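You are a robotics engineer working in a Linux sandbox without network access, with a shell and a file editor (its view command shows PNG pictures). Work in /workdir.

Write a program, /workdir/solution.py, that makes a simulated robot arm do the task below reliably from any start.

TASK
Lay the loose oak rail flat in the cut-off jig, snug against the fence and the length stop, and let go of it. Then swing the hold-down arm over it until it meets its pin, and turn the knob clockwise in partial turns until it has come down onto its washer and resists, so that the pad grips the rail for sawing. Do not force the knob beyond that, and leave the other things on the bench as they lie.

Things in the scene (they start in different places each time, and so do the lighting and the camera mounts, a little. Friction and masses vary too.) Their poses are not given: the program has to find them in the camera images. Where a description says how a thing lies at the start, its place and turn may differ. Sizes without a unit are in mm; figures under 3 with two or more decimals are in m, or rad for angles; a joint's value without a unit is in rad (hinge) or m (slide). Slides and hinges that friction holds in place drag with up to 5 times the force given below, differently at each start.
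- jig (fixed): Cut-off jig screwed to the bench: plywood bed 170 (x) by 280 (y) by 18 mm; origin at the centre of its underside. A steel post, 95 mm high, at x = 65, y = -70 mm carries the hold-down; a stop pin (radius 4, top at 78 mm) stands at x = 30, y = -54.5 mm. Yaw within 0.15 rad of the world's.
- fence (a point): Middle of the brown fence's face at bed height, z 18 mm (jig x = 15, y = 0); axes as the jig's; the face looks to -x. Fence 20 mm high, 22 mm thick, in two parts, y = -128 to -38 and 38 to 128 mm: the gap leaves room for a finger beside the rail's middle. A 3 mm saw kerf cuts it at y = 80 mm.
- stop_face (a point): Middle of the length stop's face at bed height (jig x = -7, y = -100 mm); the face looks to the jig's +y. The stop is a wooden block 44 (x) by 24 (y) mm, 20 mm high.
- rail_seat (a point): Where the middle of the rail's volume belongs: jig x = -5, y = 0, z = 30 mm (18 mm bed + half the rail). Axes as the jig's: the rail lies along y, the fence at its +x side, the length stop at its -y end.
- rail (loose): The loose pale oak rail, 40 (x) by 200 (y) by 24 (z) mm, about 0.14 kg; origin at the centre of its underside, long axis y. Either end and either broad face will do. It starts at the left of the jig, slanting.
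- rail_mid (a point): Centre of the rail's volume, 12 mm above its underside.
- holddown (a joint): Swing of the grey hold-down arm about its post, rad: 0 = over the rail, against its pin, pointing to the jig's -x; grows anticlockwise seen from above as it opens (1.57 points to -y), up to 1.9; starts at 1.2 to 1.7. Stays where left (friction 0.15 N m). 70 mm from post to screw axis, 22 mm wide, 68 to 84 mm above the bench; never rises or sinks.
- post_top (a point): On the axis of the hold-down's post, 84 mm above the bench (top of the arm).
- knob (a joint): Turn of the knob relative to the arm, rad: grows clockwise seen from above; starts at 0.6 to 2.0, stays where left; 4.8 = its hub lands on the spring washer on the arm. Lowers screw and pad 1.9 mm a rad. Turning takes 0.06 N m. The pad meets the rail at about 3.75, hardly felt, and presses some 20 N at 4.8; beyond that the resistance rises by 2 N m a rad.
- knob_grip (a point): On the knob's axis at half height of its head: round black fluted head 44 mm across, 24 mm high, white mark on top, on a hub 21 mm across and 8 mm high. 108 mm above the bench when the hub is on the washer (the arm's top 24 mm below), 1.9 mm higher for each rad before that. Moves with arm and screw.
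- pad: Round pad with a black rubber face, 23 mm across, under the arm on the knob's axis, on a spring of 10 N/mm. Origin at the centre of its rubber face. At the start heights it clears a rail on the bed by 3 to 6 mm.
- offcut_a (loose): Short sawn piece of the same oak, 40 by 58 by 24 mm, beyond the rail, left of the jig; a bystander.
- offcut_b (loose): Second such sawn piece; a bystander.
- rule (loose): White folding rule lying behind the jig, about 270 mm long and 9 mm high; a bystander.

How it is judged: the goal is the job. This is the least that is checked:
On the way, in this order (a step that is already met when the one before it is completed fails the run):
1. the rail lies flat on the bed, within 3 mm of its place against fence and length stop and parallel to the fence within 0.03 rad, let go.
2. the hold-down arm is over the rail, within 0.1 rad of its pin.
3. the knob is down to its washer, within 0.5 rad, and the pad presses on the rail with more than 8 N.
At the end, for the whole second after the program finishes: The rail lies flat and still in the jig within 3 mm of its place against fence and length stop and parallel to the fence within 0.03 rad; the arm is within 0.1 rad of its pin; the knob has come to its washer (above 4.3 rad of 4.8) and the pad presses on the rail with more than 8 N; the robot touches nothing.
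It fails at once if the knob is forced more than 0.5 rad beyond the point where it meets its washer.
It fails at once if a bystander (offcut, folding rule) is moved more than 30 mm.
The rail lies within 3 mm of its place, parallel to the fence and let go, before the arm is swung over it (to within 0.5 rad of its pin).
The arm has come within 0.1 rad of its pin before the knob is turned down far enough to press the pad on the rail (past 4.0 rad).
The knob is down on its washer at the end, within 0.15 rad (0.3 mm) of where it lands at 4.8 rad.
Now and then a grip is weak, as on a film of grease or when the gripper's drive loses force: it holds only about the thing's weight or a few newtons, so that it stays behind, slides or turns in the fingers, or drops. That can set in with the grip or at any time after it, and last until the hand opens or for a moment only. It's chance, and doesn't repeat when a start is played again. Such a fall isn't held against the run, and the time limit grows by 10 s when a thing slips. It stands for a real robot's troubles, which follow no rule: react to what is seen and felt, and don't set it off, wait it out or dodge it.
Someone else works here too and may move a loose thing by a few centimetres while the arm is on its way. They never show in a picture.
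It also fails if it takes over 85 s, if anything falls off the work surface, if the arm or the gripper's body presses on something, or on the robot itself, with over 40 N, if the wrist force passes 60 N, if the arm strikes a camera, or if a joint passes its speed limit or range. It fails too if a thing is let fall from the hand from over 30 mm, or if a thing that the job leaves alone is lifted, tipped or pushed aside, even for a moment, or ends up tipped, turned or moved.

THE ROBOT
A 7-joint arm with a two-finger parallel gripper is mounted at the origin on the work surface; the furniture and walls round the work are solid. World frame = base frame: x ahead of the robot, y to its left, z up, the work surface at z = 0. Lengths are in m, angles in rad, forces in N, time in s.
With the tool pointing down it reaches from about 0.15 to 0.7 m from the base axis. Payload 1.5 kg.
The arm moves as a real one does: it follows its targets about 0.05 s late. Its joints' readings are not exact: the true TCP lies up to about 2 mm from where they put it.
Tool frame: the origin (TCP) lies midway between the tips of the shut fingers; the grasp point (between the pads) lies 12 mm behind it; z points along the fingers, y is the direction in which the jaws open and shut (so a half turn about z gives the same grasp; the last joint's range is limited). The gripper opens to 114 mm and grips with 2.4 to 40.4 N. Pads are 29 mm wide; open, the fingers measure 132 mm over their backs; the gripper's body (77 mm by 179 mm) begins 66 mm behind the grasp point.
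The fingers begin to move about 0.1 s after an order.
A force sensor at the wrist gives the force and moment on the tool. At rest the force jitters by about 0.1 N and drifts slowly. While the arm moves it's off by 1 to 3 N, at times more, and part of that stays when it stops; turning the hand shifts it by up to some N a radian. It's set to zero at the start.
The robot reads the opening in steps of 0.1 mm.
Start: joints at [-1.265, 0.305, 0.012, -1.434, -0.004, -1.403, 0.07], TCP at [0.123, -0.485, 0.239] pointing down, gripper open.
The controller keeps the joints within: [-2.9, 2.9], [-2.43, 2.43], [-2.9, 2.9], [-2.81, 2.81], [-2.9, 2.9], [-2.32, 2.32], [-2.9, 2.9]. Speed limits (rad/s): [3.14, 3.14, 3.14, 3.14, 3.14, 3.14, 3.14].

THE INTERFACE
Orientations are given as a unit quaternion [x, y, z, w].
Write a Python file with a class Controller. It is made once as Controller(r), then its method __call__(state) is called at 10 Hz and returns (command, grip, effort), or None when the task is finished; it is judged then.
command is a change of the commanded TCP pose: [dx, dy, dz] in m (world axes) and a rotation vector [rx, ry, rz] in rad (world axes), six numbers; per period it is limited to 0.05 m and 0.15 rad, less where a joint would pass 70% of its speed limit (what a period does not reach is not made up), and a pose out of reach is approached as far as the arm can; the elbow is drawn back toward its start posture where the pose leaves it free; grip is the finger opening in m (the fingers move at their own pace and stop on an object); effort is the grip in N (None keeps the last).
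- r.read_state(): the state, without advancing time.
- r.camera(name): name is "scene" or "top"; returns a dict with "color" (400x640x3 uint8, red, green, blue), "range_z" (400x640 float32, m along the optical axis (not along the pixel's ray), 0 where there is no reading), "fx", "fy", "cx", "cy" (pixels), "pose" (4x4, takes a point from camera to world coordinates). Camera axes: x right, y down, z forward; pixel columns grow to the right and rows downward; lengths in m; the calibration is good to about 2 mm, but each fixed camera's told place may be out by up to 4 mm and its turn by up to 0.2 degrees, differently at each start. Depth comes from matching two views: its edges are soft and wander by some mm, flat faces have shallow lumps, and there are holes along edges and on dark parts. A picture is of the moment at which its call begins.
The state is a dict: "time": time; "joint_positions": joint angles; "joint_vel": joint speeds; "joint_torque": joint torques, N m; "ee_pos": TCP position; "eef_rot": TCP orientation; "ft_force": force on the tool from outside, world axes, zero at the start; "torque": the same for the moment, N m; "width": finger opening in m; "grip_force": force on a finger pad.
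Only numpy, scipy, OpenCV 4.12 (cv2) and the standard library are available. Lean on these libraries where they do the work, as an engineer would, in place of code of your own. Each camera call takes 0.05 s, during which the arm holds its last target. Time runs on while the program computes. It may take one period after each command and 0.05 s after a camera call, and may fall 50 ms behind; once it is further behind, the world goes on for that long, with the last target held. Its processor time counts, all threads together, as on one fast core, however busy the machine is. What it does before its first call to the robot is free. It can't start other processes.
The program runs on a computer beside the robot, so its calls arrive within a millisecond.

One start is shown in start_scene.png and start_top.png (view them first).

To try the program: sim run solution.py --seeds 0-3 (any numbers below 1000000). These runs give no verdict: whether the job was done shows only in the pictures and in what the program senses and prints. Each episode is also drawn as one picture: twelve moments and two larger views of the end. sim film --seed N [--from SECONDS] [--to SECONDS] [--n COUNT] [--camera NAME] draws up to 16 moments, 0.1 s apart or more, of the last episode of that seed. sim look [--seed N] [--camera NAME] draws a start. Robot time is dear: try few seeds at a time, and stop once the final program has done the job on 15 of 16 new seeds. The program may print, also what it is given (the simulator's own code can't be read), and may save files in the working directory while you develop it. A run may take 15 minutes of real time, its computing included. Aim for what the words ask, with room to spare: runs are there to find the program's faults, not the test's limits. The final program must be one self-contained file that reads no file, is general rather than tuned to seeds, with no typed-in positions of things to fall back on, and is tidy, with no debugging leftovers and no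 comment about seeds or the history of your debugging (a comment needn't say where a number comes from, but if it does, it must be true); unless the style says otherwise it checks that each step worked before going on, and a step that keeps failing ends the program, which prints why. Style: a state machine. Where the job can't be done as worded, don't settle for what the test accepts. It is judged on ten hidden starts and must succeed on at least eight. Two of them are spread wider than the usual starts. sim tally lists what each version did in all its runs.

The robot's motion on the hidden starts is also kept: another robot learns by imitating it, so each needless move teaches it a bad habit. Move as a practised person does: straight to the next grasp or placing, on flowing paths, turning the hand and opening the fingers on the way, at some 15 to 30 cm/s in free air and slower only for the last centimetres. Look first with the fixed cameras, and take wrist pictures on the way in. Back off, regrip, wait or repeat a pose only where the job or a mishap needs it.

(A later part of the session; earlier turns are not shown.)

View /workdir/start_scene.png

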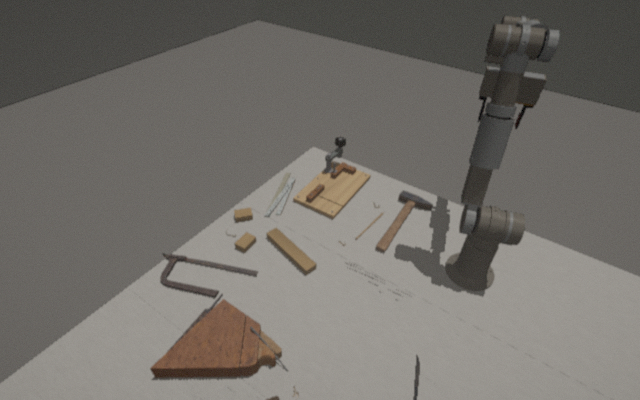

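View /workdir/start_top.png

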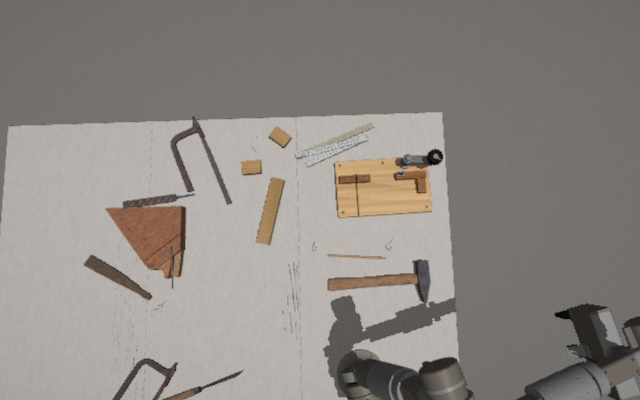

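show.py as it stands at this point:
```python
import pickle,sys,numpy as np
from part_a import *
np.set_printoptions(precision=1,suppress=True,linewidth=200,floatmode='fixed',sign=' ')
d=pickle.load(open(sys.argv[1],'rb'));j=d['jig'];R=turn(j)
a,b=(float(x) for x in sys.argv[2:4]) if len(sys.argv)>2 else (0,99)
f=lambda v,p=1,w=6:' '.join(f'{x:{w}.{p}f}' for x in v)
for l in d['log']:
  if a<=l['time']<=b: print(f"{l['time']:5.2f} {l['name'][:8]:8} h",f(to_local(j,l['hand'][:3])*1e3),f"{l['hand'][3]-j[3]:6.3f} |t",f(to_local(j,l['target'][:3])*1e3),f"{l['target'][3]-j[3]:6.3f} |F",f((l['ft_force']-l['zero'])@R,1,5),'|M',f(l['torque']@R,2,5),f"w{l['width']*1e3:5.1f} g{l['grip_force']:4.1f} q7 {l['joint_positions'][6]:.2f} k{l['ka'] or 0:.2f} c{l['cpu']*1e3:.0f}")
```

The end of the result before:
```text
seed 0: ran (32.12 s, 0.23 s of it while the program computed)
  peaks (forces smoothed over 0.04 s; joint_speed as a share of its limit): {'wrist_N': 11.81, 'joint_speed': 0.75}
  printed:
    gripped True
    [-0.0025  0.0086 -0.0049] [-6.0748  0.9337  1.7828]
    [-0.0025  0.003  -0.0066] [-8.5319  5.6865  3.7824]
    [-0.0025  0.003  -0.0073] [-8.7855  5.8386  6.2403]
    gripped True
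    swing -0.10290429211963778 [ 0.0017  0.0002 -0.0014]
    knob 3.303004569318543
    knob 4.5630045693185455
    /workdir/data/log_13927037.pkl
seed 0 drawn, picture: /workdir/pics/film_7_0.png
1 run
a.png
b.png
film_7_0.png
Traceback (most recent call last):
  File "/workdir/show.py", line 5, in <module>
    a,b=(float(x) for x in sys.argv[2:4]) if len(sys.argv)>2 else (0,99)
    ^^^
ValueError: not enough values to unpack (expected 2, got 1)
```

```bash
cd /workdir; python3 show.py data/log_13927037.pkl 3 99 | cut -c1-175 > o.txt; head -150 o.txt
```

```bash
cd /workdir; sleep 2; tail -n +151 o.txt
```

View /workdir/pics/film_7_0.png

```text
 3.02 reach_ra h -196.1  178.7  162.0 -0.270 |t -182.2  215.0  155.2 -0.209 |F  -0.5  -1.5   1.8 |M  0.00  0.01 -0.00 w 75.0 g 0.0 q7 0.81 k1.30 c0
 3.12 reach_ra h -189.2  202.9  158.9 -0.235 |t -175.7  239.9  152.0 -0.172 |F  -0.6   0.2  -0.3 |M  0.01  0.01  0.01 w 75.0 g 0.0 q7 0.84 k1.30 c0
 3.23 reach_ra h -182.4  225.7  155.8 -0.202 |t -169.3  264.6  148.0 -0.135 |F  -0.6  -1.5   0.3 |M -0.01  0.02  0.01 w 75.0 g 0.0 q7 0.87 k1.30 c0
 3.33 reach_ra h -174.9  249.2  152.3 -0.168 |t -163.1  288.2  139.6 -0.100 |F   1.2  -1.7  -0.4 |M -0.04 -0.02 -0.01 w 75.0 g 0.0 q7 0.90 k1.30 c0
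 3.42 reach_ra h -168.4  274.5  146.3 -0.130 |t -158.4  306.5  126.7 -0.073 |F  -1.3  -0.3   1.0 |M  0.02  0.02  0.01 w 75.0 g 0.0 q7 0.92 k1.30 c0
 3.52 reach_ra h -163.8  297.5  135.7 -0.095 |t -154.8  320.2  109.0 -0.052 |F   0.3   0.1  -0.6 |M  0.01 -0.00  0.02 w 75.0 g 0.0 q7 0.94 k1.30 c0
 3.62 reach_ra h -160.5  315.2  120.5 -0.067 |t -152.5  329.1   86.9 -0.039 |F  -1.4   0.2  -1.0 |M  0.08  0.03  0.01 w 75.0 g 0.0 q7 0.95 k1.30 c0
 3.73 reach_ra h -156.5  325.9  101.1 -0.052 |t -151.5  333.1   60.9 -0.033 |F  -1.8  -0.4   0.1 |M  0.00  0.05  0.00 w 75.0 g 0.0 q7 0.97 k1.30 c0
 3.83 reach_ra h -153.0  334.0   78.2 -0.043 |t -151.4  333.5   40.0 -0.032 |F   0.8   0.3   0.6 |M  0.05  0.01  0.02 w 75.0 g 0.0 q7 0.98 k1.30 c0
 3.92 reach_ra h -153.0  335.3   54.3 -0.040 |t -151.4  333.5   25.2 -0.032 |F  -1.2   0.1  -0.6 |M  0.01  0.02 -0.00 w 75.0 g 0.0 q7 0.99 k1.30 c0
 4.03 reach_ra h -152.8  334.9   36.4 -0.041 |t -151.4  333.5   14.8 -0.032 |F  -1.0   0.4   0.0 |M  0.01 -0.03  0.02 w 75.0 g 0.0 q7 0.99 k1.30 c0
 4.12 reach_ra h -152.7  334.4   23.9 -0.041 |t -151.4  333.5    7.4 -0.032 |F  -0.2  -1.3  -0.2 |M -0.02 -0.01 -0.01 w 75.0 g 0.0 q7 1.00 k1.30 c0
 4.22 reach_ra h -153.0  334.2   14.1 -0.040 |t -151.4  333.5    4.0 -0.032 |F  -0.2  -0.9   0.3 |M  0.01  0.01  0.01 w 75.0 g 0.0 q7 0.99 k1.30 c0
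 4.33 reach_ra h -153.3  333.8    7.6 -0.038 |t -151.4  333.5    4.0 -0.032 |F  -1.0  -0.3  -0.2 |M -0.01  0.01 -0.01 w 75.0 g 0.0 q7 0.99 k1.30 c1
 4.42 reach_ra h -153.8  333.5    5.0 -0.037 |t -151.4  333.5    4.0 -0.032 |F  -0.6  -0.0  -0.2 |M  0.03 -0.03 -0.01 w 75.0 g 0.0 q7 0.98 k1.30 c1
 4.53 reach_ra h -155.3  332.3    4.0 -0.037 |t -151.4  333.5    4.0 -0.032 |F  -0.4   0.1  -0.0 |M  0.01  0.00  0.01 w 68.0 g 0.0 q7 0.97 k1.30 c0
 4.62 reach_ra h -155.9  331.7    3.6 -0.036 |t -151.4  333.5    4.0 -0.032 |F  -0.7  -0.3  -0.1 |M  0.00  0.02  0.00 w 57.2 g 0.0 q7 0.97 k1.30 c0
 4.72 reach_ra h -155.3  332.3    3.8 -0.036 |t -151.4  333.5    4.0 -0.032 |F  -0.5  -0.1   0.0 |M  0.02  0.01 -0.00 w 46.0 g 0.0 q7 0.96 k1.30 c0
 4.83 reach_ra h -155.0  333.0    3.9 -0.034 |t -151.4  333.5    4.0 -0.032 |F  -0.8  -0.1  -0.1 |M  0.05 -0.03  0.01 w 39.9 g35.0 q7 0.95 k1.30 c0
 4.92 carry    h -155.0  333.0    3.9 -0.034 |t -151.4  333.5    7.4 -0.032 |F  -0.7  -0.3  -0.7 |M  0.01 -0.02  0.01 w 39.9 g35.0 q7 0.94 k1.30 c1
 5.03 carry    h -155.2  333.0    4.5 -0.035 |t -151.4  333.5   17.4 -0.032 |F  -0.5  -0.2  -1.5 |M -0.00 -0.00 -0.01 w 39.9 g35.0 q7 0.93 k1.30 c0
 5.12 carry    h -156.6  331.6    9.3 -0.036 |t -151.3  333.3   34.1 -0.033 |F  -1.8  -0.6  -2.7 |M -0.00  0.00 -0.00 w 39.9 g35.0 q7 0.93 k1.30 c0
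 5.22 carry    h -156.6  331.0   23.2 -0.037 |t -149.9  329.6   50.3 -0.051 |F   0.6  -1.4  -1.7 |M -0.03 -0.00  0.00 w 39.9 g35.0 q7 0.91 k1.30 c0
 5.33 carry    h -154.7  332.2   40.5 -0.043 |t -146.4  320.9   58.8 -0.095 |F  -0.7   0.7  -2.5 |M  0.12 -0.01  0.01 w 39.9 g35.0 q7 0.90 k1.30 c0
 5.42 carry    h -153.1  329.3   53.7 -0.066 |t -140.9  307.0   60.4 -0.165 |F  -1.1   1.7  -1.5 |M  0.15 -0.00  0.00 w 39.9 g35.0 q7 0.90 k1.30 c0
 5.53 carry    h -148.2  316.2   59.3 -0.127 |t -134.0  289.3   60.7 -0.253 |F  -1.2  -0.1  -0.2 |M  0.03  0.05 -0.00 w 39.9 g35.0 q7 0.92 k1.30 c0
 5.62 carry    h -139.4  300.7   61.4 -0.208 |t -126.9  271.2   61.0 -0.343 |F  -0.7   0.7  -1.0 |M  0.07 -0.04 -0.00 w 39.9 g35.0 q7 0.95 k1.30 c0
 5.72 carry    h -132.5  281.5   61.7 -0.299 |t -119.8  253.2   61.3 -0.432 |F   0.5  -1.1  -0.4 |M  0.00 -0.02  0.00 w 39.9 g35.0 q7 0.99 k1.30 c1
 5.83 carry    h -125.1  263.3   61.9 -0.389 |t -112.7  235.2   61.6 -0.522 |F   0.2  -0.9  -0.9 |M -0.00 -0.01  0.01 w 39.9 g35.0 q7 1.02 k1.30 c0
 5.92 carry    h -117.8  245.5   62.2 -0.479 |t -105.6  217.2   61.9 -0.612 |F   0.5   0.2   0.4 |M -0.00 -0.00  0.00 w 39.9 g35.0 q7 1.06 k1.30 c0
 6.03 carry    h -111.2  227.1   62.5 -0.569 |t  -98.5  199.2   62.2 -0.702 |F  -0.4   0.5  -0.3 |M  0.01  0.00  0.01 w 39.9 g35.0 q7 1.10 k1.30 c0
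 6.12 carry    h -105.3  208.5   63.1 -0.659 |t  -91.5  181.2   62.5 -0.792 |F  -0.8   0.5  -1.4 |M -0.01  0.03  0.02 w 39.9 g35.0 q7 1.13 k1.30 c0
 6.22 carry    h  -99.2  190.1   64.3 -0.749 |t  -84.4  163.2   62.8 -0.882 |F  -1.2  -1.4  -0.8 |M  0.00  0.03  0.01 w 39.9 g35.0 q7 1.17 k1.30 c0
 6.33 carry    h  -92.1  172.2   64.9 -0.839 |t  -77.3  145.2   63.1 -0.972 |F  -1.3  -0.8   0.1 |M  0.01  0.01 -0.00 w 39.9 g35.0 q7 1.21 k1.30 c0
 6.42 carry    h  -84.8  154.4   65.3 -0.929 |t  -70.2  127.1   63.3 -1.061 |F  -1.2  -0.1  -2.3 |M  0.02 -0.01  0.00 w 39.9 g35.0 q7 1.24 k1.30 c0
 6.53 carry    h  -77.6  136.6   65.6 -1.020 |t  -63.1  109.1   63.6 -1.151 |F  -0.9  -1.3  -1.5 |M  0.01 -0.01 -0.01 w 39.9 g35.0 q7 1.28 k1.30 c0
 6.62 carry    h  -70.4  118.7   65.9 -1.110 |t  -56.0   91.1   63.9 -1.241 |F  -0.5   0.0  -1.1 |M -0.01 -0.01 -0.01 w 39.9 g35.0 q7 1.32 k1.30 c0
 6.72 carry    h  -63.2  100.8   66.2 -1.200 |t  -48.9   73.1   64.2 -1.331 |F   0.7   0.0  -0.6 |M  0.00 -0.01 -0.00 w 39.9 g35.0 q7 1.36 k1.30 c1
 6.83 carry    h  -56.1   82.9   66.5 -1.290 |t  -41.8   55.1   64.5 -1.421 |F   1.1  -0.2  -1.2 |M  0.00 -0.00  0.02 w 39.9 g35.0 q7 1.40 k1.30 c0
 6.92 carry    h  -48.9   65.0   66.8 -1.381 |t  -34.2   37.5   62.1 -1.503 |F  -1.2   0.3  -0.1 |M  0.00 -0.02  0.00 w 39.9 g35.0 q7 1.45 k1.30 c0
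 7.03 carry    h  -41.6   47.2   65.9 -1.468 |t  -26.9   24.5   53.4 -1.550 |F   0.2  -0.6  -0.8 |M -0.03 -0.01 -0.01 w 39.9 g35.0 q7 1.49 k1.30 c0
 7.12 carry    h  -33.9   30.3   60.4 -1.534 |t  -21.4   16.9   43.3 -1.567 |F  -0.5   0.5   0.4 |M -0.00 -0.00 -0.00 w 39.9 g35.0 q7 1.51 k1.30 c1
 7.22 carry    h  -26.1   17.4   50.0 -1.566 |t  -17.7   12.7   35.0 -1.571 |F   1.1  -0.1  -1.3 |M -0.05 -0.11  0.00 w 39.9 g35.0 q7 1.52 k1.30 c1
 7.33 carry    h  -22.8   11.9   39.7 -1.582 |t  -15.2   10.2   28.9 -1.571 |F   0.5  -0.2  -1.5 |M -0.08  0.02 -0.02 w 39.9 g35.0 q7 1.52 k1.30 c0
 7.42 carry    h  -19.7   10.1   31.9 -1.581 |t  -14.0    9.0   26.0 -1.571 |F  -0.5   0.3  -1.2 |M -0.01 -0.01  0.00 w 39.9 g35.0 q7 1.52 k1.30 c0
 7.53 carry    h  -18.0    8.9   27.3 -1.578 |t  -14.0    9.0   26.0 -1.571 |F   0.2   0.4  -1.4 |M -0.03  0.00  0.01 w 39.9 g35.0 q7 1.52 k1.30 c0
 7.62 seat     h  -17.0    8.7   26.1 -1.575 |t  -13.4    9.0   26.0 -1.571 |F   0.0   0.0   0.0 |M  0.00 -0.01 -0.01 w 39.9 g35.0 q7 1.52 k1.30 c0
 7.72 seat     h  -17.1    9.1   25.8 -1.574 |t  -12.8    9.0   26.0 -1.571 |F  -0.2   0.2   0.1 |M  0.01 -0.01  0.01 w 39.9 g35.0 q7 1.52 k1.30 c0
 7.83 seat     h  -17.0    9.2   25.6 -1.574 |t  -12.2    9.0   26.0 -1.571 |F   0.0   0.1   0.0 |M  0.01 -0.01 -0.00 w 39.9 g35.0 q7 1.52 k1.30 c0
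 7.92 seat     h  -16.0    9.1   25.6 -1.574 |t  -11.6    9.0   26.0 -1.571 |F   0.1   0.2   0.4 |M  0.00 -0.00  0.00 w 39.9 g35.0 q7 1.52 k1.30 c0
 8.03 seat     h  -15.2    8.9   25.7 -1.574 |t  -11.0    9.0   26.0 -1.571 |F   0.0  -0.1  -0.0 |M  0.01 -0.02 -0.00 w 39.9 g35.0 q7 1.53 k1.30 c0
 8.12 seat     h  -14.4    8.8   25.7 -1.575 |t  -10.4    9.0   26.0 -1.571 |F  -0.1  -0.0   0.3 |M -0.01  0.00 -0.00 w 39.9 g35.0 q7 1.53 k1.30 c0
 8.22 seat     h  -13.7    8.7   25.8 -1.575 |t   -9.8    9.0   26.0 -1.571 |F  -0.1  -0.1   0.4 |M -0.01  0.01 -0.01 w 39.9 g35.0 q7 1.53 k1.30 c0
 8.32 seat     h  -13.2    8.7   25.9 -1.575 |t   -9.2    9.0   26.0 -1.571 |F  -0.0  -0.6   0.4 |M -0.01  0.00  0.01 w 39.9 g35.0 q7 1.54 k1.30 c0
 8.43 seat     h  -12.6    8.7   26.0 -1.575 |t   -8.6    9.0   26.0 -1.571 |F  -0.1  -0.3   0.3 |M -0.02 -0.01  0.00 w 39.9 g35.0 q7 1.54 k1.30 c0
 8.53 seat     h  -11.9    8.7   26.2 -1.575 |t   -8.0    9.0   26.0 -1.571 |F  -0.1  -0.0   0.1 |M -0.01 -0.00  0.00 w 39.9 g35.0 q7 1.54 k1.30 c0
 8.62 seat     h  -11.3    8.7   26.3 -1.575 |t   -7.4    9.0   26.0 -1.571 |F   0.0  -0.5  -0.1 |M -0.01 -0.00 -0.01 w 39.9 g35.0 q7 1.54 k1.30 c0
 8.72 seat     h  -10.6    8.7   26.5 -1.575 |t   -6.8    9.0   26.0 -1.571 |F   0.2  -0.1   0.3 |M -0.00 -0.01  0.00 w 39.9 g35.0 q7 1.54 k1.30 c0
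 8.82 seat     h  -10.0    8.7   26.7 -1.575 |t   -6.2    9.0   26.0 -1.571 |F  -0.1  -0.0  -0.2 |M -0.02 -0.02  0.01 w 39.9 g35.0 q7 1.55 k1.30 c0
 8.93 seat     h   -9.3    8.7   26.9 -1.575 |t   -5.6    9.0   26.0 -1.571 |F  -0.2  -0.2   0.3 |M -0.01  0.00  0.00 w 39.9 g35.0 q7 1.55 k1.30 c0
 9.03 seat     h   -8.7    8.7   27.1 -1.575 |t   -5.0    9.0   26.0 -1.571 |F  -0.2  -0.4   0.3 |M -0.02 -0.00  0.01 w 39.9 g35.0 q7 1.55 k1.30 c0
 9.12 seat     h   -8.0    8.7   27.2 -1.575 |t   -4.4    9.0   26.0 -1.571 |F  -0.0  -0.3   0.3 |M  0.00 -0.01 -0.01 w 39.9 g35.0 q7 1.55 k1.30 c0
 9.22 seat     h   -7.5    8.7   26.9 -1.575 |t   -3.8    9.0   26.0 -1.571 |F  -0.2  -0.3  -0.0 |M -0.01  0.01  0.00 w 39.9 g35.0 q7 1.55 k1.30 c0
 9.32 seat     h   -7.5    8.7   26.6 -1.575 |t   -3.2    9.0   26.0 -1.571 |F  -0.0  -0.1   0.2 |M -0.01  0.02  0.00 w 39.9 g35.0 q7 1.56 k1.30 c0
 9.43 seat     h   -7.5    8.7   26.4 -1.575 |t   -2.6    9.0   26.0 -1.571 |F  -0.3  -0.1   0.4 |M -0.00  0.04 -0.02 w 39.9 g35.0 q7 1.56 k1.30 c0
 9.53 seat     h   -7.4    8.7   26.1 -1.576 |t   -2.0    9.0   26.0 -1.571 |F  -1.1  -0.1   0.3 |M  0.01  0.23 -0.01 w 39.9 g35.0 q7 1.56 k1.30 c0
 9.62 seat     h   -7.4    8.7   25.8 -1.576 |t   -1.4    9.0   26.0 -1.571 |F  -2.0  -0.1   0.8 |M  0.01  0.42 -0.03 w 39.9 g35.0 q7 1.56 k1.30 c0
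 9.72 seat     h   -7.4    8.6   25.6 -1.576 |t   -0.8    9.0   26.0 -1.571 |F  -3.6  -0.3   0.9 |M  0.01  0.67 -0.04 w 39.9 g35.0 q7 1.56 k1.30 c0
 9.82 seat     h   -7.4    8.6   25.5 -1.576 |t   -0.8    9.0   26.0 -1.571 |F  -4.7  -0.2   1.4 |M  0.03  0.92 -0.03 w 39.9 g35.0 q7 1.56 k1.30 c0
 9.93 seat     h   -7.4    8.6   25.3 -1.576 |t   -0.8    9.0   26.0 -1.571 |F  -5.5  -0.1   1.7 |M  0.02  1.04 -0.02 w 39.9 g35.0 q7 1.57 k1.30 c0
10.03 seat     h   -7.5    8.6   25.2 -1.576 |t   -0.8    9.0   26.0 -1.571 |F  -6.0  -0.1   1.6 |M  0.02  1.09 -0.02 w 39.9 g35.0 q7 1.57 k1.30 c0
10.12 seat     h   -7.5    8.6   25.1 -1.576 |t   -0.8    8.4   26.0 -1.571 |F  -6.1   0.0   1.8 |M  0.03  1.15 -0.02 w 39.9 g35.0 q7 1.57 k1.30 c0
10.22 seat     h   -7.5    8.6   25.0 -1.576 |t   -0.8    7.8   26.0 -1.571 |F  -6.5   0.3   1.9 |M  0.06  1.19 -0.05 w 39.9 g35.0 q7 1.57 k1.30 c0
10.32 seat     h   -7.5    8.5   24.9 -1.575 |t   -0.8    7.2   26.0 -1.571 |F  -6.6   0.1   2.0 |M  0.06  1.25 -0.07 w 39.9 g35.0 q7 1.57 k1.30 c0
10.43 seat     h   -7.5    8.5   24.8 -1.575 |t   -0.8    6.6   26.0 -1.571 |F  -6.7   0.3   2.0 |M  0.06  1.28 -0.08 w 39.9 g35.0 q7 1.57 k1.30 c0
10.53 seat     h   -7.5    8.5   24.7 -1.575 |t   -0.8    6.0   26.0 -1.571 |F  -7.1   0.3   2.0 |M  0.09  1.32 -0.10 w 39.9 g35.0 q7 1.57 k1.30 c0
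10.62 seat     h   -7.5    8.5   24.7 -1.575 |t   -0.8    5.4   26.0 -1.571 |F  -7.3   0.4   2.1 |M  0.09  1.37 -0.13 w 39.9 g35.0 q7 1.57 k1.30 c0
10.72 seat     h   -7.5    8.4   24.5 -1.575 |t   -0.8    4.8   26.0 -1.571 |F  -7.4   0.9   1.8 |M  0.17  1.39 -0.15 w 39.9 g35.0 q7 1.57 k1.30 c0
10.82 seat     h   -7.5    8.3   24.4 -1.575 |t   -0.8    4.2   26.0 -1.571 |F  -7.6   1.1   1.5 |M  0.22  1.43 -0.13 w 39.9 g35.0 q7 1.57 k1.30 c0
10.93 seat     h   -7.5    8.2   24.3 -1.575 |t   -0.8    3.6   26.0 -1.571 |F  -7.7   1.6   1.1 |M  0.29  1.45 -0.14 w 39.9 g35.0 q7 1.57 k1.30 c0
11.03 seat     h   -7.5    8.0   24.1 -1.575 |t   -0.8    3.0   26.0 -1.571 |F  -7.8   1.8   0.8 |M  0.34  1.47 -0.13 w 39.9 g35.0 q7 1.57 k1.30 c0
11.12 seat     h   -7.5    7.7   24.0 -1.575 |t   -0.8    2.4   26.0 -1.571 |F  -8.1   1.8   0.4 |M  0.39  1.52 -0.14 w 39.9 g35.0 q7 1.57 k1.30 c0
11.22 seat     h   -7.5    7.2   24.0 -1.575 |t   -0.8    1.8   26.0 -1.571 |F  -8.1   2.0   0.2 |M  0.40  1.53 -0.11 w 39.9 g35.0 q7 1.57 k1.30 c0
11.32 seat     h   -7.5    6.7   23.9 -1.575 |t   -0.8    1.2   26.0 -1.571 |F  -8.5   1.8   0.1 |M  0.40  1.52 -0.11 w 39.9 g35.0 q7 1.57 k1.30 c0
11.43 seat     h   -7.5    6.1   23.9 -1.575 |t   -0.8    0.6   26.0 -1.571 |F  -8.2   1.7  -0.1 |M  0.40  1.54 -0.11 w 39.9 g35.0 q7 1.57 k1.30 c0
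11.53 seat     h   -7.5    5.5   23.8 -1.575 |t   -0.8   -0.0   26.0 -1.571 |F  -8.4   2.0   0.0 |M  0.41  1.57 -0.11 w 39.9 g35.0 q7 1.57 k1.30 c0
11.62 seat     h   -7.5    5.0   23.8 -1.575 |t   -0.8   -0.6   26.0 -1.571 |F  -8.5   2.0   0.4 |M  0.40  1.57 -0.11 w 39.9 g35.0 q7 1.57 k1.30 c1
11.72 seat     h   -7.5    4.4   23.7 -1.575 |t   -0.8   -1.2   26.0 -1.571 |F  -8.2   2.0   0.5 |M  0.41  1.58 -0.10 w 39.9 g35.0 q7 1.57 k1.30 c0
11.82 seat     h   -7.5    3.8   23.7 -1.575 |t   -0.8   -1.8   26.0 -1.571 |F  -8.5   2.0   0.3 |M  0.42  1.59 -0.11 w 39.9 g35.0 q7 1.57 k1.30 c0
11.93 seat     h   -7.5    3.1   23.6 -1.575 |t   -0.8   -2.4   26.0 -1.571 |F  -8.0   1.9   0.3 |M  0.42  1.55 -0.11 w 39.9 g35.0 q7 1.57 k1.30 c0
12.03 seat     h   -7.5    3.0   23.6 -1.575 |t   -0.8   -3.0   26.0 -1.571 |F  -8.3   2.7   1.1 |M  0.48  1.58 -0.12 w 39.9 g35.0 q7 1.57 k1.30 c0
12.12 seat     h   -7.5    3.0   23.5 -1.575 |t   -0.8   -3.6   26.0 -1.571 |F  -8.4   3.3   2.3 |M  0.52  1.61 -0.13 w 39.9 g35.0 q7 1.57 k1.30 c0
12.22 seat     h   -7.5    3.0   23.5 -1.575 |t   -0.8   -4.2   26.0 -1.571 |F  -8.8   4.0   3.1 |M  0.57  1.63 -0.16 w 39.9 g35.0 q7 1.57 k1.30 c0
12.32 seat     h   -7.5    3.0   23.5 -1.575 |t   -0.8   -4.2   26.0 -1.571 |F  -8.9   4.5   3.3 |M  0.61  1.65 -0.14 w 39.9 g35.0 q7 1.57 k1.30 c0
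12.43 seat     h   -7.5    3.0   23.4 -1.575 |t   -0.8   -4.2   26.0 -1.571 |F  -9.1   4.5   3.4 |M  0.63  1.69 -0.17 w 39.9 g35.0 q7 1.57 k1.30 c0
12.53 seat     h   -7.5    3.0   23.4 -1.575 |t   -0.8   -4.2   26.0 -1.571 |F  -9.2   4.4   3.6 |M  0.63  1.71 -0.19 w 39.9 g35.0 q7 1.57 k1.30 c0
12.62 seat     h   -7.5    3.0   23.4 -1.575 |t   -0.8   -4.2   25.4 -1.571 |F  -9.3   4.4   3.8 |M  0.63  1.73 -0.21 w 39.9 g35.0 q7 1.57 k1.30 c0
12.72 seat     h   -7.5    3.0   23.3 -1.575 |t   -0.8   -4.2   24.8 -1.571 |F  -9.1   4.4   3.9 |M  0.66  1.68 -0.21 w 39.9 g35.0 q7 1.57 k1.30 c0
12.82 seat     h   -7.5    3.0   23.1 -1.575 |t   -0.8   -4.2   24.2 -1.571 |F  -8.5   4.4   3.7 |M  0.67  1.58 -0.22 w 39.9 g35.0 q7 1.57 k1.30 c0
12.93 seat     h   -7.5    3.0   22.9 -1.575 |t   -0.8   -4.2   23.6 -1.571 |F  -8.7   4.2   3.9 |M  0.65  1.61 -0.20 w 39.9 g35.0 q7 1.57 k1.30 c0
13.03 seat     h   -7.5    3.0   22.8 -1.575 |t   -0.8   -4.2   23.6 -1.571 |F  -9.0   4.3   5.0 |M  0.63  1.69 -0.22 w 39.9 g35.0 q7 1.57 k1.30 c0
13.12 seat     h   -7.5    3.0   22.7 -1.575 |t   -0.8   -4.2   23.6 -1.571 |F  -9.3   4.5   5.7 |M  0.60  1.71 -0.22 w 39.9 g35.0 q7 1.57 k1.30 c0
13.22 seat     h   -7.5    3.0   22.7 -1.575 |t   -0.8   -4.2   23.6 -1.571 |F  -9.4   4.5   5.7 |M  0.57  1.72 -0.23 w 39.9 g35.0 q7 1.57 k1.30 c0
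13.32 seat     h   -7.5    3.0   22.7 -1.575 |t   -0.8   -4.2   23.6 -1.571 |F  -9.5   4.5   6.2 |M  0.59  1.72 -0.24 w 39.9 g35.0 q7 1.57 k1.30 c0
13.43 seat     h   -7.5    3.0   22.6 -1.575 |t   -0.8   -4.2   23.6 -1.571 |F  -9.6   4.7   6.4 |M  0.56  1.73 -0.24 w 39.9 g35.0 q7 1.57 k1.30 c0
13.53 reach_kn h   -4.0    2.9   22.5 -1.571 |t   -0.8   -4.2   27.1 -1.571 |F  -3.8   3.5   0.4 |M  0.72  0.77 -0.10 w 46.9 g 2.4 q7 1.57 k1.30 c0
13.62 reach_kn h    0.9   -1.3   23.7 -1.565 |t   -0.8   -4.2   37.5 -1.571 |F   1.2  -0.1   0.2 |M  0.02 -0.17  0.00 w 57.0 g 0.0 q7 1.56 k1.30 c0
13.72 reach_kn h   -4.0   -5.1   29.9 -1.572 |t   -0.8   -4.2   54.9 -1.571 |F  -0.9  -0.8   0.6 |M -0.10 -0.01  0.01 w 62.9 g 0.0 q7 1.56 k1.30 c0
13.82 reach_kn h   -4.0   -5.1   44.6 -1.573 |t   -0.8   -4.2   79.1 -1.571 |F  -1.0  -0.7   0.8 |M -0.01  0.00 -0.01 w 63.9 g 0.0 q7 1.57 k1.30 c0
13.93 reach_kn h   -2.9   -5.1   66.1 -1.573 |t   -0.8   -4.2  106.0 -1.571 |F  -0.4  -1.2   1.2 |M -0.01  0.00 -0.00 w 64.0 g 0.0 q7 1.57 k1.30 c0
14.03 reach_kn h   -2.3   -5.3   92.4 -1.574 |t   -0.7   -4.4  131.1 -1.566 |F  -1.2  -1.0   1.5 |M  0.01  0.01 -0.00 w 64.0 g 0.0 q7 1.57 k1.30 c0
14.12 reach_kn h   -2.0   -5.5  119.1 -1.573 |t    0.1   -6.0  148.3 -1.530 |F   0.1   0.3   1.8 |M  0.01 -0.01 -0.00 w 64.0 g 0.0 q7 1.57 k1.30 c0
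14.22 reach_kn h   -1.8   -5.5  140.9 -1.550 |t    1.7   -9.1  157.8 -1.457 |F   0.3   0.4   1.7 |M  0.00  0.03  0.01 w 64.0 g 0.0 q7 1.55 k1.30 c0
14.32 reach_kn h   -0.9   -7.1  154.0 -1.493 |t    4.2  -13.9  160.0 -1.343 |F  -0.0   0.4   1.6 |M  0.00 -0.00  0.02 w 64.0 g 0.0 q7 1.49 k1.30 c0
14.43 reach_kn h    1.0  -11.3  159.6 -1.399 |t    7.0  -19.5  160.0 -1.212 |F  -0.5  -0.0   1.1 |M -0.00  0.00  0.00 w 64.0 g 0.0 q7 1.40 k1.30 c0
14.53 reach_kn h    3.7  -16.7  161.9 -1.276 |t    9.8  -25.1  160.0 -1.081 |F   0.2   0.5   2.0 |M  0.01  0.01 -0.00 w 64.0 g 0.0 q7 1.28 k1.30 c0
14.62 reach_kn h    6.3  -22.6  163.3 -1.143 |t   12.7  -30.6  160.0 -0.950 |F  -0.4  -0.5   1.4 |M  0.01  0.01  0.01 w 64.0 g 0.0 q7 1.14 k1.30 c0
14.72 reach_kn h    9.1  -28.2  163.6 -1.009 |t   15.5  -36.2  160.0 -0.819 |F  -0.2  -1.0   1.7 |M  0.00  0.00 -0.01 w 64.0 g 0.0 q7 1.01 k1.30 c0
14.82 reach_kn h   12.0  -33.8  163.7 -0.878 |t   18.4  -41.8  160.0 -0.689 |F  -1.4   0.2   1.6 |M -0.00  0.01  0.01 w 64.0 g 0.0 q7 0.88 k1.30 c0
14.93 reach_kn h   14.8  -39.4  163.7 -0.746 |t   21.2  -47.4  160.0 -0.558 |F  -0.4  -1.0   0.8 |M  0.01  0.01  0.02 w 64.0 g 0.0 q7 0.74 k1.30 c0
15.03 reach_kn h   17.6  -45.0  163.8 -0.616 |t   24.1  -52.9  160.0 -0.427 |F  -0.9  -0.7   0.8 |M  0.02  0.00 -0.01 w 64.0 g 0.0 q7 0.61 k1.30 c0
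15.12 reach_kn h   20.5  -50.5  163.8 -0.485 |t   26.9  -58.5  160.0 -0.296 |F  -1.1   0.1   1.4 |M  0.01  0.01  0.01 w 64.0 g 0.0 q7 0.48 k1.30 c1
15.22 reach_kn h   23.3  -56.1  163.8 -0.354 |t   29.7  -64.1  160.0 -0.165 |F  -0.4   0.4   1.3 |M  0.01  0.01  0.03 w 64.0 g 0.0 q7 0.35 k1.30 c0
15.32 reach_kn h   26.1  -61.7  163.8 -0.223 |t   32.6  -69.7  160.0 -0.035 |F  -1.7  -0.1   0.6 |M  0.03  0.02 -0.01 w 64.0 g 0.0 q7 0.22 k1.30 c0
15.43 reach_kn h   29.0  -67.3  163.8 -0.092 |t   35.4  -75.2  160.0  0.096 |F   0.3   0.0   1.7 |M -0.01  0.00  0.01 w 64.0 g 0.0 q7 0.08 k1.30 c0
15.53 reach_kn h   31.8  -73.0  163.8  0.038 |t   38.3  -80.8  160.0  0.227 |F  -1.0  -0.5   1.2 |M -0.00  0.00 -0.00 w 64.0 g 0.0 q7 -0.05 k1.30 c0
15.62 reach_kn h   34.3  -79.6  163.8  0.167 |t   41.1  -86.4  160.0  0.358 |F   0.7   0.0   1.6 |M  0.02  0.02  0.01 w 64.0 g 0.0 q7 -0.18 k1.30 c0
15.72 reach_kn h   36.4  -87.1  163.8  0.294 |t   44.0  -91.9  160.0  0.489 |F   0.3  -0.1   1.8 |M  0.03  0.04  0.01 w 64.0 g 0.0 q7 -0.31 k1.30 c0
15.82 reach_kn h   39.0  -94.2  163.8  0.423 |t   46.8  -97.5  160.0  0.619 |F  -0.3  -0.3   1.6 |M  0.00  0.01  0.01 w 64.0 g 0.0 q7 -0.45 k1.30 c0
15.93 reach_kn h   41.6 -100.5  163.8  0.553 |t   49.6 -103.1  160.0  0.750 |F  -0.0  -0.4   0.4 |M  0.02  0.02  0.02 w 64.0 g 0.0 q7 -0.58 k1.30 c0
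16.02 reach_kn h   44.5 -105.7  163.7  0.684 |t   52.5 -108.7  160.0  0.881 |F  -0.4  -1.5   1.5 |M -0.00 -0.00 -0.01 w 64.0 g 0.0 q7 -0.71 k1.30 c0
16.12 reach_kn h   47.3 -111.2  163.7  0.815 |t   55.3 -114.2  160.0  1.012 |F  -0.2  -0.7   1.1 |M  0.01  0.02 -0.00 w 64.0 g 0.0 q7 -0.85 k1.30 c0
16.23 reach_kn h   50.1 -116.8  163.7  0.946 |t   58.2 -119.8  160.0  1.143 |F  -0.0  -1.1   1.0 |M  0.01  0.01  0.01 w 64.0 g 0.0 q7 -0.98 k1.30 c0
16.32 reach_kn h   52.9 -122.4  163.7  1.076 |t   61.0 -125.4  160.0  1.273 |F   0.2  -0.9   1.5 |M  0.01  0.04  0.02 w 64.0 g 0.0 q7 -1.11 k1.30 c1
16.43 reach_kn h   55.7 -128.0  163.7  1.207 |t   63.9 -130.9  160.0  1.404 |F  -1.4  -2.5   1.7 |M  0.02  0.01  0.02 w 64.0 g 0.0 q7 -1.25 k1.30 c0
16.52 reach_kn h   58.4 -133.7  163.7  1.338 |t   66.3 -135.6  159.9  1.514 |F  -0.8  -0.2   1.9 |M  0.00  0.02  0.01 w 64.0 g 0.0 q7 -1.38 k1.30 c0
16.62 reach_kn h   60.9 -139.2  163.6  1.457 |t   67.8 -138.7  154.6  1.586 |F  -0.5  -1.0   0.8 |M -0.02  0.05  0.01 w 64.0 g 0.0 q7 -1.50 k1.30 c0
16.73 reach_kn h   63.4 -143.5  161.3  1.546 |t   68.5 -140.1  141.6  1.619 |F  -0.4  -0.3   1.7 |M -0.04 -0.01  0.00 w 64.0 g 0.0 q7 -1.59 k1.30 c0
16.82 reach_kn h   66.7 -145.4  154.0  1.597 |t   68.6 -140.2  126.8  1.622 |F   0.3  -0.0   3.3 |M  0.02  0.01  0.02 w 64.0 g 0.0 q7 -1.65 k1.30 c0
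16.93 reach_kn h   68.5 -147.3  140.3  1.613 |t   68.6 -140.2  116.4  1.622 |F   0.4  -1.5   1.2 |M -0.02  0.00  0.01 w 64.0 g 0.0 q7 -1.67 k1.30 c0
17.02 reach_kn h   66.1 -146.9  126.6  1.614 |t   68.6 -140.2  109.0  1.622 |F  -1.1  -1.0   2.4 |M  0.02  0.08  0.02 w 64.0 g 0.0 q7 -1.67 k1.30 c0
17.12 reach_kn h   66.6 -144.9  116.1  1.615 |t   68.6 -140.2  105.6  1.622 |F  -0.7  -0.7   2.7 |M  0.00 -0.00  0.00 w 64.0 g 0.0 q7 -1.67 k1.30 c0
17.23 reach_kn h   65.5 -142.9  109.3  1.617 |t   68.6 -140.2  105.6  1.622 |F  -0.5  -1.3   1.0 |M  0.00  0.05  0.00 w 64.0 g 0.0 q7 -1.68 k1.30 c1
17.32 reach_kn h   65.8 -141.5  106.8  1.618 |t   68.6 -140.2  105.6  1.622 |F   0.0   0.0   0.0 |M -0.01  0.00  0.01 w 64.0 g 0.0 q7 -1.68 k1.30 c0
17.43 reach_kn h   65.1 -140.3  105.9  1.619 |t   68.6 -140.2  105.6  1.622 |F  -0.0  -0.1  -0.2 |M -0.01  0.02 -0.00 w 64.0 g 0.0 q7 -1.68 k1.30 c0
17.52 reach_kn h   64.2 -139.4  105.0  1.621 |t   68.6 -140.2  105.6  1.622 |F   0.1   0.2  -0.4 |M -0.01  0.01  0.01 w 57.0 g 0.0 q7 -1.69 k1.30 c0
17.62 reach_kn h   66.6 -139.0  104.8  1.618 |t   68.6 -140.2  105.6  1.622 |F   1.2   1.0  -1.0 |M  0.01 -0.09  0.01 w 46.2 g 0.0 q7 -1.69 k1.30 c0
17.73 reach_kn h   67.3 -139.0  105.0  1.618 |t   68.6 -140.2  105.6  1.622 |F   1.4  -0.7  -1.5 |M -0.16 -0.22  0.01 w 43.7 g30.0 q7 -1.69 k1.30 c0
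17.82 reach_kn h   67.2 -139.1  105.0  1.618 |t   67.2 -140.3  105.6  1.602 |F   2.3  -0.3  -2.3 |M -0.09 -0.40  0.01 w 43.7 g30.0 q7 -1.70 k1.30 c0
17.93 reach_kn h   67.2 -139.0  105.0  1.615 |t   64.4 -140.3  105.5  1.562 |F   3.7  -0.4  -1.2 |M -0.18 -0.68  0.06 w 43.7 g30.0 q7 -1.70 k1.30 c0
```

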